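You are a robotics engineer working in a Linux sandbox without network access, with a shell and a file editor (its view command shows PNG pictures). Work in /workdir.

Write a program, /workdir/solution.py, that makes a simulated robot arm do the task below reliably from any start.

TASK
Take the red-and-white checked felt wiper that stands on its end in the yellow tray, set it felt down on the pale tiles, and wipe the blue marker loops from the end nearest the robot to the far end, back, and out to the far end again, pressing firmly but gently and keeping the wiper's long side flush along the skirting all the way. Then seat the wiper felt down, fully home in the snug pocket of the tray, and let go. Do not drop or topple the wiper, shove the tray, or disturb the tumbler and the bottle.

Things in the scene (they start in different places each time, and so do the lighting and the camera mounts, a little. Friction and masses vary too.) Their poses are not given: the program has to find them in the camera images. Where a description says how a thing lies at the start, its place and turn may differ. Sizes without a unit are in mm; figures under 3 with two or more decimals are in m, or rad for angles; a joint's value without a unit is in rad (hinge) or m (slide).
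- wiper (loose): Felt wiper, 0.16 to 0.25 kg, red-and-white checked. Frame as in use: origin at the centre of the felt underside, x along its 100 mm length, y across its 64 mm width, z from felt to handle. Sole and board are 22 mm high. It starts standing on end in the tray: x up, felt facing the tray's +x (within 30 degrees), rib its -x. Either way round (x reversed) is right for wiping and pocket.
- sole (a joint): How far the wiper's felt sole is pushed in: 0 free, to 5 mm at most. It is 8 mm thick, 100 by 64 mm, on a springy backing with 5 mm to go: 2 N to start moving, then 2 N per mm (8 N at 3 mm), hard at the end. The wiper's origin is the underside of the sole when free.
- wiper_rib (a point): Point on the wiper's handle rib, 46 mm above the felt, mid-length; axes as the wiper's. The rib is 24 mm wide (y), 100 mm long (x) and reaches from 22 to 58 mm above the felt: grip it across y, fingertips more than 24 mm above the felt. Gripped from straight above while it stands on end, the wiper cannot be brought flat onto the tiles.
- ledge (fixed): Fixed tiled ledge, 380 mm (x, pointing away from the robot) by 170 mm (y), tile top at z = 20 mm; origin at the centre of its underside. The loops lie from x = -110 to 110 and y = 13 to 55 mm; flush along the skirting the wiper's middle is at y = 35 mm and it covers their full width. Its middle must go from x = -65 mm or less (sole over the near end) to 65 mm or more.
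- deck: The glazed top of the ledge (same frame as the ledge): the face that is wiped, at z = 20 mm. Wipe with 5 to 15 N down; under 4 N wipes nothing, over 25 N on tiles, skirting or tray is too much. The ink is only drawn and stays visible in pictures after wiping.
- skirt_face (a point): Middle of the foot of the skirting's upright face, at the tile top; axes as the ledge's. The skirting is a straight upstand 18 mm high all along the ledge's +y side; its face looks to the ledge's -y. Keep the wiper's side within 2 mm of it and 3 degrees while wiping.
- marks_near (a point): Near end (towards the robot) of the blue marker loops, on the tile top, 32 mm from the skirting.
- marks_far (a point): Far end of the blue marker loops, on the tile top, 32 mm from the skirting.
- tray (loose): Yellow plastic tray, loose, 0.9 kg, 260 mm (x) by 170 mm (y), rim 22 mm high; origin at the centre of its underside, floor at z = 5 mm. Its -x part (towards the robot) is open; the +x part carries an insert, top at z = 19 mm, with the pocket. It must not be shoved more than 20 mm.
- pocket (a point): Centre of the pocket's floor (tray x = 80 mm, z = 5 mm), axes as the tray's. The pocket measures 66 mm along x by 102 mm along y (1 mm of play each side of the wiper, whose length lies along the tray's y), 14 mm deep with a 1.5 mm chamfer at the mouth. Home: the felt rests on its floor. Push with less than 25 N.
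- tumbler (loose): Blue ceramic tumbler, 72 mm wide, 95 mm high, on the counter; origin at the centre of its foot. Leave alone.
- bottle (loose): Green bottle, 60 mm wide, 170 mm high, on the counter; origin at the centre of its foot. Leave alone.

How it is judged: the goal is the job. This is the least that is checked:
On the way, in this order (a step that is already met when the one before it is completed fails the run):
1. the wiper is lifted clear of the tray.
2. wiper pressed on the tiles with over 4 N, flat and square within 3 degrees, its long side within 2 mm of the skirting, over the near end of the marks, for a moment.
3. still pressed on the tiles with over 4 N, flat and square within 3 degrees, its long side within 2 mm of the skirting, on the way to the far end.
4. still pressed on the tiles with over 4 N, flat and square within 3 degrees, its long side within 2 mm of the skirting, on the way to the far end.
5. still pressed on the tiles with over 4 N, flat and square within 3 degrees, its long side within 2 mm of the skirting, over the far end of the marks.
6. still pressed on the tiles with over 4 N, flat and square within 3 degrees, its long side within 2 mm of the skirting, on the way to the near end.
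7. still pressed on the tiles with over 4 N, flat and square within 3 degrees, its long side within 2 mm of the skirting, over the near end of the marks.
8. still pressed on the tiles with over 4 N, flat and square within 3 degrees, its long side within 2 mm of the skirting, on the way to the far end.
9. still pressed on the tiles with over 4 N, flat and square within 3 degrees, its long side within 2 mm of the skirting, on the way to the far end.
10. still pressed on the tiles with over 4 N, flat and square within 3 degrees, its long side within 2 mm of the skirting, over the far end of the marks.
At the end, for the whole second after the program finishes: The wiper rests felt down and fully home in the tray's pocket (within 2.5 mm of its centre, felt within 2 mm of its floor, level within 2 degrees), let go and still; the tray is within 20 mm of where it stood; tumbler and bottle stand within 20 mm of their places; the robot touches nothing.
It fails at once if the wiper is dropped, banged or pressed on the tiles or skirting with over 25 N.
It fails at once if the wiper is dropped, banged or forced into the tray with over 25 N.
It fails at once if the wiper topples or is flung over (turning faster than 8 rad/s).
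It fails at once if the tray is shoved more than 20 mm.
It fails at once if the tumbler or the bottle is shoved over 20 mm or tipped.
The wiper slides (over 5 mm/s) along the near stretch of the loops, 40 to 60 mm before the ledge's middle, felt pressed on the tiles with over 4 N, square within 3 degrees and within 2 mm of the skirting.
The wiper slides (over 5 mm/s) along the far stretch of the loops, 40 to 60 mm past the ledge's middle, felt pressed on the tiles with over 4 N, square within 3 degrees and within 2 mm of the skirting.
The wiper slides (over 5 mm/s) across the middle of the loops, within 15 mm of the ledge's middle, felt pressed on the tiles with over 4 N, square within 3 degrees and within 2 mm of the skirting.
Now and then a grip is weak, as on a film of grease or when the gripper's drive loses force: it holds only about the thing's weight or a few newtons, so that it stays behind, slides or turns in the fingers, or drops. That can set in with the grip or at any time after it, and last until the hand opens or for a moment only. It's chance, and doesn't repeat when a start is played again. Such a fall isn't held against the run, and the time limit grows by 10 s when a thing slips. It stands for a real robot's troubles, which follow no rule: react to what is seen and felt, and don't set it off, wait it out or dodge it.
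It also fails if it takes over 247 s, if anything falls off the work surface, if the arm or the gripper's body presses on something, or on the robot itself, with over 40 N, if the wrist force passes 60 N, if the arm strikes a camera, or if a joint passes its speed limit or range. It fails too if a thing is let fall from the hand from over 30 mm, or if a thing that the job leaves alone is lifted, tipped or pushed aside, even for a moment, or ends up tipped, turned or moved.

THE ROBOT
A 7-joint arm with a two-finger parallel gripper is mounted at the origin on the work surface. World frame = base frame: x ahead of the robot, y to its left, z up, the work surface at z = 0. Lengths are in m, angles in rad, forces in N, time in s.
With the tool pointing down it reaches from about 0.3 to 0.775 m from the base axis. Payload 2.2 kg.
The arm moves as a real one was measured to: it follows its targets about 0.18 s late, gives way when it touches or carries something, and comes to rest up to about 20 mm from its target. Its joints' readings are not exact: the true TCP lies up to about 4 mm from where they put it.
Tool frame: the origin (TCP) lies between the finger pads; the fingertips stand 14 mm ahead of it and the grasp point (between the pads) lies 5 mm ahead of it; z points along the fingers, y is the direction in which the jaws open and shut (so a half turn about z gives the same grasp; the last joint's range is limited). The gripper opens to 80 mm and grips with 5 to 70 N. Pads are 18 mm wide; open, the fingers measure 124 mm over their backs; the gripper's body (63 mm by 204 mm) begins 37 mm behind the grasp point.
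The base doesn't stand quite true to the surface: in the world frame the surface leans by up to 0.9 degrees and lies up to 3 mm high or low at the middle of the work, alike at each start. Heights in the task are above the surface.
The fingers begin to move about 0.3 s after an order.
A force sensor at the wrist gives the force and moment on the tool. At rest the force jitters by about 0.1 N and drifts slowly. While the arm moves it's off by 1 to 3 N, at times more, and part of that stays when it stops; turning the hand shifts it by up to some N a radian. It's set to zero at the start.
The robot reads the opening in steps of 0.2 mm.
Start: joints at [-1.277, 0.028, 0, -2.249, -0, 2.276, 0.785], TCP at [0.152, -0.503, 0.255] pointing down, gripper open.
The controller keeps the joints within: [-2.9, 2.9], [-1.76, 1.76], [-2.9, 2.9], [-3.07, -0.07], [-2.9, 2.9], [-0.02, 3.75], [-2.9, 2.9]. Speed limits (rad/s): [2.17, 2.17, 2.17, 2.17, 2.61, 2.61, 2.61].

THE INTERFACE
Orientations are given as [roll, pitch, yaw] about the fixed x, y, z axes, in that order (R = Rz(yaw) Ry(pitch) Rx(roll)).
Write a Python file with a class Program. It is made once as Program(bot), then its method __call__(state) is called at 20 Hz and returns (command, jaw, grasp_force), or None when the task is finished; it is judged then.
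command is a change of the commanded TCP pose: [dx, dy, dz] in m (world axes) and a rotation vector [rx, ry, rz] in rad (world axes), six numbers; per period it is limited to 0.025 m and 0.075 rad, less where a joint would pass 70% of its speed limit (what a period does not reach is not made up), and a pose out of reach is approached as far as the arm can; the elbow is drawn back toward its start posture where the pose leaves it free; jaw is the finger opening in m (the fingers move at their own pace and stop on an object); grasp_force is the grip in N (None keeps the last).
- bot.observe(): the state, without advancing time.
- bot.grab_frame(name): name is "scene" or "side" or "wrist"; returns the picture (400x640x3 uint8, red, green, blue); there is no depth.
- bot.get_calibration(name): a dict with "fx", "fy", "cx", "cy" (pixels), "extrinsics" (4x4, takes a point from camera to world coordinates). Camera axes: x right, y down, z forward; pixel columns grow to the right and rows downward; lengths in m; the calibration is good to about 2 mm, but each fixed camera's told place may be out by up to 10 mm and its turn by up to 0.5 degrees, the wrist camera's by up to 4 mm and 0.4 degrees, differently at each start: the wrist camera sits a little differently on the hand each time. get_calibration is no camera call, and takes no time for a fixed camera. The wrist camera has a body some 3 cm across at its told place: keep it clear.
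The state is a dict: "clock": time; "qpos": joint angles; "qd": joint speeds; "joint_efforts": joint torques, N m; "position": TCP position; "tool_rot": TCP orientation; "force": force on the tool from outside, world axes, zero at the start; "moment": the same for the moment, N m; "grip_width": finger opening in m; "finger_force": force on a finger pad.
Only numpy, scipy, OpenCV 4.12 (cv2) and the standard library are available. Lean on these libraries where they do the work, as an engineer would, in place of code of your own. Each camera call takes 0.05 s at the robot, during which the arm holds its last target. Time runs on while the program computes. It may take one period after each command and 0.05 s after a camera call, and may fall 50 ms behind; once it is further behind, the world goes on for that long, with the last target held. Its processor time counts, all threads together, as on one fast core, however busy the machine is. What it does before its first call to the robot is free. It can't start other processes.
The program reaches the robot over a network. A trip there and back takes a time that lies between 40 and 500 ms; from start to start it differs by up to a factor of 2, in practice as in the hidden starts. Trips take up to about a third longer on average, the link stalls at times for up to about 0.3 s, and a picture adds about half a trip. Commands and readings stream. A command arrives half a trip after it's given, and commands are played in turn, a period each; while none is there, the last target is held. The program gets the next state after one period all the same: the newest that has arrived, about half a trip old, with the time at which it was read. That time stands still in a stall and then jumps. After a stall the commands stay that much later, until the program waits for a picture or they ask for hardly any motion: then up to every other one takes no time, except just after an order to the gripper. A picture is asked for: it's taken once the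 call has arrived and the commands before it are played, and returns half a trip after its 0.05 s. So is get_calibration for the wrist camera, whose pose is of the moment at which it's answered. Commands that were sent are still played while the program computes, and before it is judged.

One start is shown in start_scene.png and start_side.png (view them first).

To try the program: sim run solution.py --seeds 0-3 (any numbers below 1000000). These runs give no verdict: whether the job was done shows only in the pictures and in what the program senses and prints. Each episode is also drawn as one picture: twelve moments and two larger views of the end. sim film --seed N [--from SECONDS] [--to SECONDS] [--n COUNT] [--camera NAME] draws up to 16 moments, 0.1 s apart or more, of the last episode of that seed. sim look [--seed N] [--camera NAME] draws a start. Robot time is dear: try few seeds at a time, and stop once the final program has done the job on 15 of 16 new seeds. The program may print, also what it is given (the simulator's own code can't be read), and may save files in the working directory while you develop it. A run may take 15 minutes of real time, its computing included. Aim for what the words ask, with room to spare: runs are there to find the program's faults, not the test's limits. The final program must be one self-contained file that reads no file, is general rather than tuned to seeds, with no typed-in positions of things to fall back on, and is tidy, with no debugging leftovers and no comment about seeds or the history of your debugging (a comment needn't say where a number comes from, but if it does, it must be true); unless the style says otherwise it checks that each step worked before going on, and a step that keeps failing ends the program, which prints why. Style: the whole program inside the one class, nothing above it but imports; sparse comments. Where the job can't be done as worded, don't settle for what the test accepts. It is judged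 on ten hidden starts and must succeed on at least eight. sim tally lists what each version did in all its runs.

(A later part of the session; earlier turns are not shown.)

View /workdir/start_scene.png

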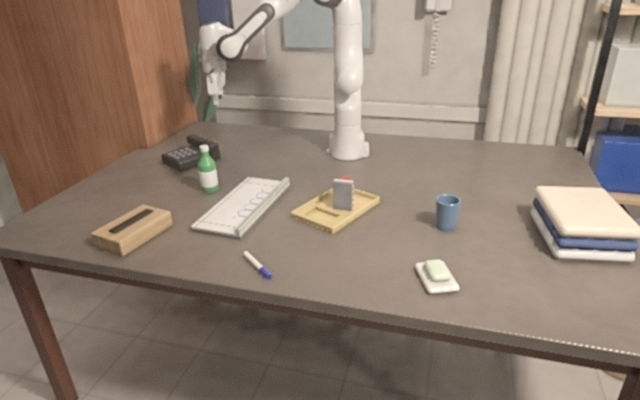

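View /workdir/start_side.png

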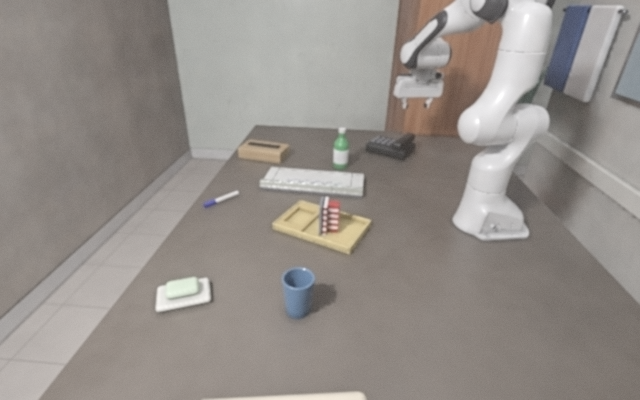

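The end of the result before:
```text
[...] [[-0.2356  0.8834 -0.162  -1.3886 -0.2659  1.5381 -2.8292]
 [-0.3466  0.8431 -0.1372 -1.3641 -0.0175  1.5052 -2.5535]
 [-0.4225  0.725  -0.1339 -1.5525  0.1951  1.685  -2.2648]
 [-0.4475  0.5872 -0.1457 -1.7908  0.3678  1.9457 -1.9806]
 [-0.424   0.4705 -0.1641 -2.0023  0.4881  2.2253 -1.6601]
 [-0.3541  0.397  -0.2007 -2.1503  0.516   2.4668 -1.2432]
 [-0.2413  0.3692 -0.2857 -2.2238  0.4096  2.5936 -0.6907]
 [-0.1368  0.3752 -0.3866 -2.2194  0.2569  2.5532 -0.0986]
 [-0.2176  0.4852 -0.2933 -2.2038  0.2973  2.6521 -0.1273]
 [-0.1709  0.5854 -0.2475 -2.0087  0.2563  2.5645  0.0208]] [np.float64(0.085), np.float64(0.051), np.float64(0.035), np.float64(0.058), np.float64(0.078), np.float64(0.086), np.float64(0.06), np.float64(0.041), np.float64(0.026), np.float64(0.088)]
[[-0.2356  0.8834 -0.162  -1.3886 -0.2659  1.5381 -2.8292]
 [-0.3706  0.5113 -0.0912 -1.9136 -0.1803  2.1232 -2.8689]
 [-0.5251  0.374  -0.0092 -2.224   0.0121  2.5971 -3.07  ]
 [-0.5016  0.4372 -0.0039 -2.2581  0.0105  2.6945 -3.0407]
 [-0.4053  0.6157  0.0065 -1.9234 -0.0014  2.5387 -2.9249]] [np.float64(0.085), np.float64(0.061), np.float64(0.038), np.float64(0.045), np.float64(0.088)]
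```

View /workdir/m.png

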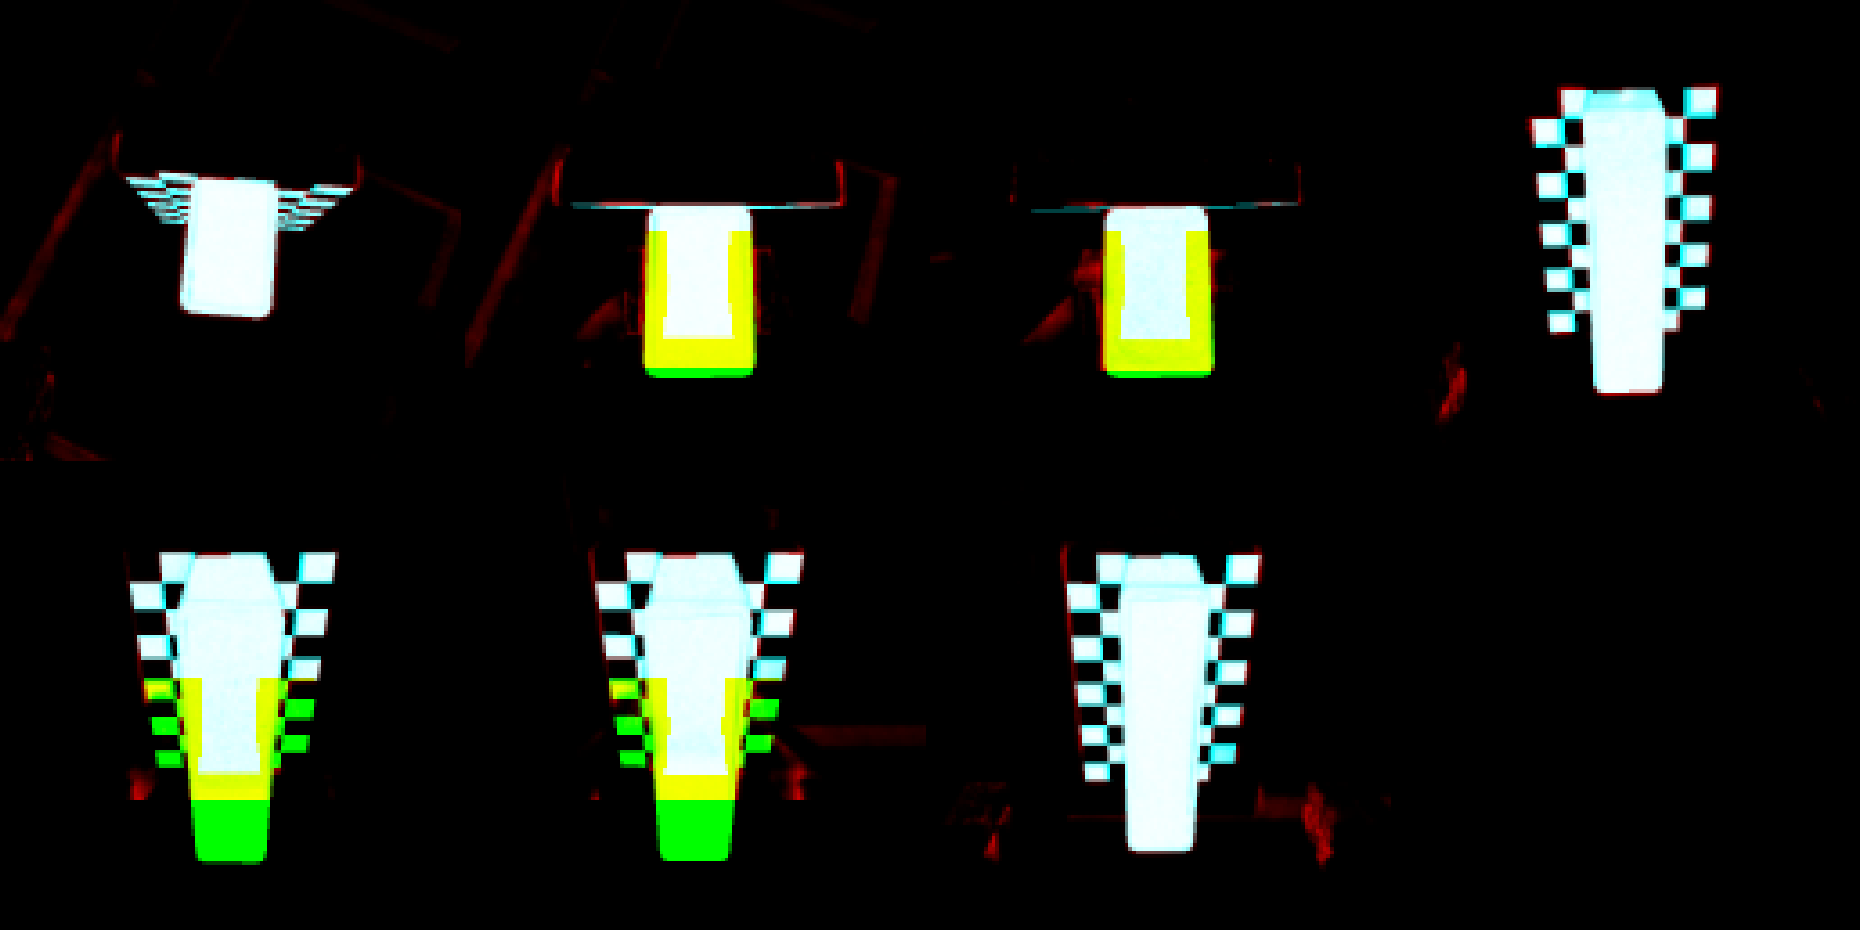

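```bash
cd /workdir; cat > an.py <<'E'
from rv import *
def rect(v,T,o,a,b,na,nb,s=7):
    g=np.array(o)+(np.arange(na*s)[None,:,None]+.5)/s*np.array(a)*1e-3+(np.arange(nb*s)[:,None,None]+.5)/s*np.array(b)*1e-3
    im=V.sample(v['rgb'],V.project(v,V.apply(T,g))).clip(0,255).astype('u1')
    for i in range(0,na,10): im[::3,i*s]=(0,0,255)
    for i in (8,18,28,52,62,72) if b[1] else (10,18,24,32,36,64,68): im[i*s,::3]=(0,0,255)
    return im
n='391463';r=run(n);o=[]
for i in (9,13,12):
    v=pic(n,i);T=v['wiper'] if v['held'] is None else v['tool']@np.linalg.inv(v['held'])
    T2,s=V.fit_wiper([v],T,(4,3,2,1.5,1,1,1,1),(.01,.01,.001,.003,.003,.1));o.append(rect(v,T2,(-.06,-.04,.022),(1,0,0),(0,1,0),120,80))
v=pic(n,3);T=pic(n,6)['wiper'];T2,s=V.fit_wiper([v],T,(4,3,2,1.5,1,1,1,1),V.ON_END);print(s)
v=pic('371676',6);print(v['t'])
import tv
fr=pickle.load(open('d/p5.pk','rb'))[1];vs=[tv.mk(f) for f in fr];T=V.frame((.4546,-.0781,.054),(0,-np.pi/2,np.pi-.12))@V.frame((0,0,-.03));T2,s=V.fit_wiper([vs[6]],T,(6,5,4,3,2,1.5,1,1,1,1),V.ON_END);print(s)
o+=[rect(vs[6],T2,(-.06,y,-.01),(1,0,0),(0,0,1),120,80) for y in (-.012,-.032)]
o.append(np.uint8(v['rgb']))
tile(o,2)
E
python3 an.py
```

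View /workdir/m.png

```text
0.78864527
19.125
0.87037057
```

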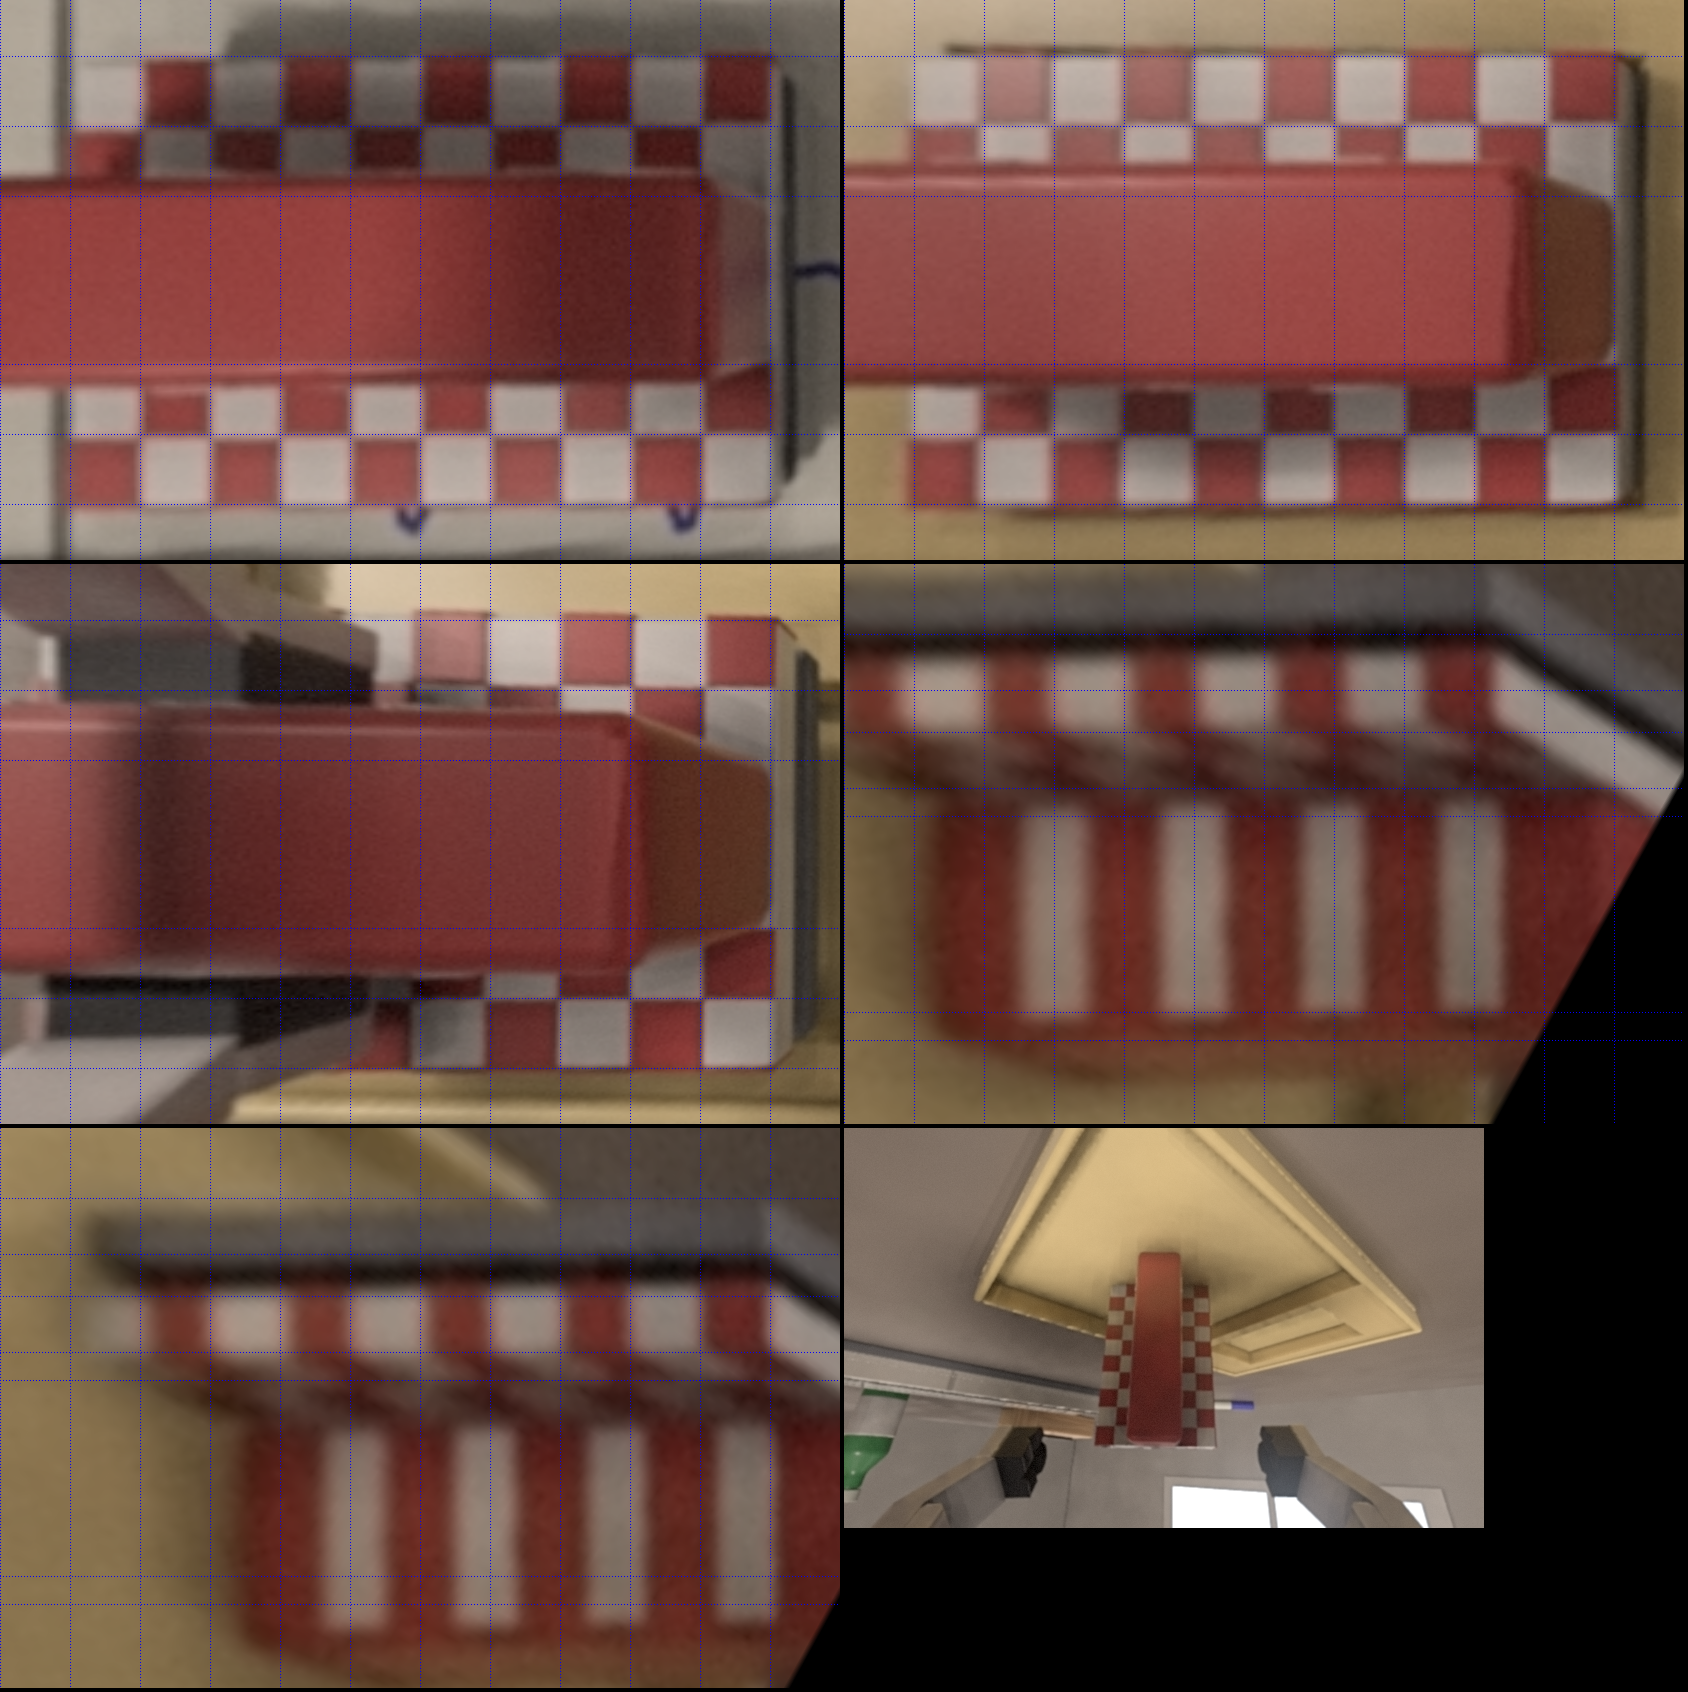

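```bash
cd /workdir; python3 rv.py tray 391463 72 84; python3 - <<'E'
s=open('solution.py').read()
def rep(a,b,n=1):
    global s
    assert s.count(a)>=1,a
    s=s.replace(a,b)
def between(a,b,new):
    global s
    i=s.index(a);j=s.index(b,i);s=s[:i]+new+s[j:]
rep("""        for i, j in itertools.product(range(10), range(6)):
            x, y = -.05 + i * .01, -.032 + j * .064 / 6
            if (i + j) % 2:
                checks.append((patch((x, y, .022), (x + .01, y + .064 / 6, .022)), (0, 0, 1)))
        for side in (1, -1):
            for x in np.arange(-.04, .05, .02):
                checks.append((patch((x, side * .032, .014), (x + .01, side * .032, .022)), (0, side, 0)))
            for x in np.arange(-.035, .03, .02):
                stripes.append((patch((x, side * .012, .026), (x + .01, side * .012, .054)), (0, side, 0)))
""","""        for side in (1, -1):
            turn = (side, side, 1)
            for x in np.arange(-.05, .04, .02):
                checks += [(patch((x, .022, .022), (x + .01, .032, .022)) * turn, (0, 0, 1)),
                           (patch((x + .01, .012, .022), (x + .02, .022, .022)) * turn, (0, 0, 1)),
                           (patch((x, .032, .013), (x + .01, .032, .022)) * turn, (0, side, 0))]
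            for x in np.arange(-.035, .03, .02):
                stripes.append((patch((x, .012, .025), (x + .01, .012, .0545)) * turn, (0, side, 0)))
""")
rep("""                v = (r - g) / (r + g + 20) - .09
                v = v / np.maximum(cv2.dilate(v, np.ones((5, 5))), .11)
""","""                near, v = np.ones((5, 5)), r - 1.1 * g
                v = v / np.maximum(cv2.dilate(v, near), 8) * (cv2.dilate((r - g) / (r + g + 20), near) > .17)
""")
between("    def crop(","    def draw_wiper",'''    def crop(self, view, T):
        """A small view of the red in the picture around a wiper at about T."""
        centre = self.apply(T, (0, 0, .03))
        uv = self.project(view, centre)
        scale = 64 / min(.08 * view['focal'][0] / np.linalg.norm(centre - view['pose'][:3, 3]), 180)
        warp = np.c_[np.eye(2) * scale, 63.5 - uv * scale]
        red = cv2.GaussianBlur(self.colour(view, 'red'), None, .3 / scale)
        clear = self.finger_mask(view)
        if view['width'] < .03:
            # Closed on the rib, the fingers can hide only the board.
            board = np.int32(self.project(view, self.apply(T, self.model[0][0])))
            clear[:375] = np.maximum(clear, cv2.fillConvexPoly(np.ones_like(clear), cv2.convexHull(board), 0))[:375]
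        return {'pose': view['pose'], 'focal': view['focal'] * scale, 'centre': view['centre'] * scale + warp[:, 2],
                'red': cv2.warpAffine(red, warp, (128, 128)), 'clear': cv2.warpAffine(clear, warp, (128, 128))}

''')
rep("self.crop(view, middle[:3, 3])","self.crop(view, T)")
rep("self.crop(view, centre) for","self.crop(view, self.frame(centre - .03 * self.UP)) for")
between("            r = self.wiper_misfit(crops, middle @ change","            change = self.nudge",'''            r = self.wiper_misfit(crops, middle @ change @ back, blur)
            steps = np.array([1, 1, 1, 25, 25, 25]) * .0003 * blur
            ahead, behind = (np.array([self.wiper_misfit(crops, middle @ self.nudge(change, d) @ back, blur)
                                       for d in np.diag(way * steps)]).T for way in (1, -1))
            J, weight = (ahead - behind) / (2 * steps), 1 / (1 + (r / .4) ** 2)
''')
open('solution.py','w').write(s)
E
cat > an.py <<'E'
from rv import *
import time
o=[]
for n,ids in (('391463',(6,7,8,9,10,11,12,13)),('371676',(6,7,8))):
  r=run(n)
  for i in ids:
    v=pic(n,i);T=v['wiper'] if v['held'] is None else v['tool']@np.linalg.inv(v['held'])
    if i==9: T=r['ledge']@V.frame((-.08,.015,.02))
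    if i==13: T=r['tray']@V.frame((.08,0,.005),(0,0,np.pi/2))
    out=[];t=time.time()
    for k in range(2): T2,s=V.fit_wiper([v],T if k==0 else T2,(4,3,2,1.5,1,1),V.LOOSE if v['held'] is None else V.IN_HAND);out+=[P(np.linalg.inv(T)@T2),round(s,3)]
    print(i,*out,'G' if v['held'] is None else P(np.linalg.inv(T2)@v['tool']),round(time.time()-t,2))
    c=V.crop(v,T2);d=V.draw_wiper(c,T2)
    o.append(cv2.resize(np.uint8(np.dstack([c['red'],d,d*c['clear']])*255),None,fx=3.6,fy=3.6,interpolation=0))
  vs=[pic(n,i) for i in (4,5)]
  for v in vs: v['pose']=v['tool']@r['mount']
  t=time.time();W=V.search_wiper(vs);print(V.apply(W,[0,0,.03]),W[:3,2],time.time()-t,V.fit_wiper(vs,W,(1,),V.ON_END)[1])
tile(o,4,'m2.png')
E
python3 an.py
```

View /workdir/m.png

View /workdir/m2.png

```text
6 [ 5.5 -7.1 -3.3 -5.6 -5.1  3.9] 0.971 [  7.5 -10.6  -4.5  -6.5  -6.7   8.5] 0.978 G 0.27
7 [ 5.9 -0.1  1.3 -0.1 -0.9 -0. ] 0.977 [ 6.1 -0.1  1.7 -0.2 -0.7 -0. ] 0.978 [  23.6   -0.1   46.9 -179.6   55.7    0.4] 0.27
8 [ 1.4  0.2 -0.   0.1  0.  -0. ] 0.979 [ 2.7  0.1 -0.7 -0.1 -0.6 -0.1] 0.982 [  25.1   -0.    47.1 -179.7   56.3    0.3] 0.27
9 [ 1.6  2.1 -2.8  1.   0.5  0.1] 0.976 [ 1.4  2.1 -3.   0.9  0.8  0.2] 0.976 G 0.18
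10 [ 5.4 -0.1  5.8 -0.1 -4.  -0.2] 0.992 [ 5.5 -0.1  6.1 -0.2 -3.8 -0.3] 0.994 [  -2.5   -0.1   45.2 -179.7    3.8    0.3] 0.18
11 [ 1.2 -0.2  1.5 -0.2 -0.1  0. ] 0.993 [ 1.1 -0.2  1.7 -0.2  0.1  0. ] 0.993 [  -2.2    0.    45.7 -179.6    4.5    0.1] 0.25
12 [ 1.1  0.1  1.5  0.1  0.1 -0.2] 0.979 [ 1.   0.2  2.   0.2  0.4 -0.3] 0.981 [  -2.2   -0.1   45.6 -179.8    4.8    0.3] 0.2
13 [-0.1 -0.4  1.  -0.7  0.  -0.5] 0.974 [-0.1 -0.5  1.  -0.8  0.1 -0.6] 0.974 G 0.17
[ 0.4967 -0.2252  0.0498] [-0.9034 -0.4286 -0.016 ] 1.2625508308410645 0.8463494
6 [ 1.7  0.6  0.8 -0.6 -0.6 -1.8] 0.991 [ 1.8  0.7  0.9 -0.5 -0.6 -1.8] 0.991 G 0.18
7 [ 2.7 -0.7  2.2 -0.4  0.3 -0. ] 0.994 [ 2.8 -1.   2.4 -0.7  0.2 -0.1] 0.996 [  25.5    0.5   47.2  179.   -44.8 -179.2] 0.17
8 [ 0.2 -0.1  0.4 -0.2  1.  -0.1] 0.995 [ 0.1 -0.2 -0.1 -0.3  0.6 -0. ] 0.995 [  26.4    0.3   48.2  178.8  -45.9 -179. ] 0.17
Traceback (most recent call last):
  File "/workdir/an.py", line 17, in <module>
    t=time.time();W=V.search_wiper(vs);print(V.apply(W,[0,0,.03]),W[:3,2],time.time()-t,V.fit_wiper(vs,W,(1,),V.ON_END)[1])
                                             ~~~~~~~^^^^^^^^^^^^^
  File "/workdir/solution.py", line 590, in apply
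    return np.asarray(points) @ T[:3, :3].T + T[:3, 3]
                                ~^^^^^^^^
TypeError: 'NoneType' object is not subscriptable
```

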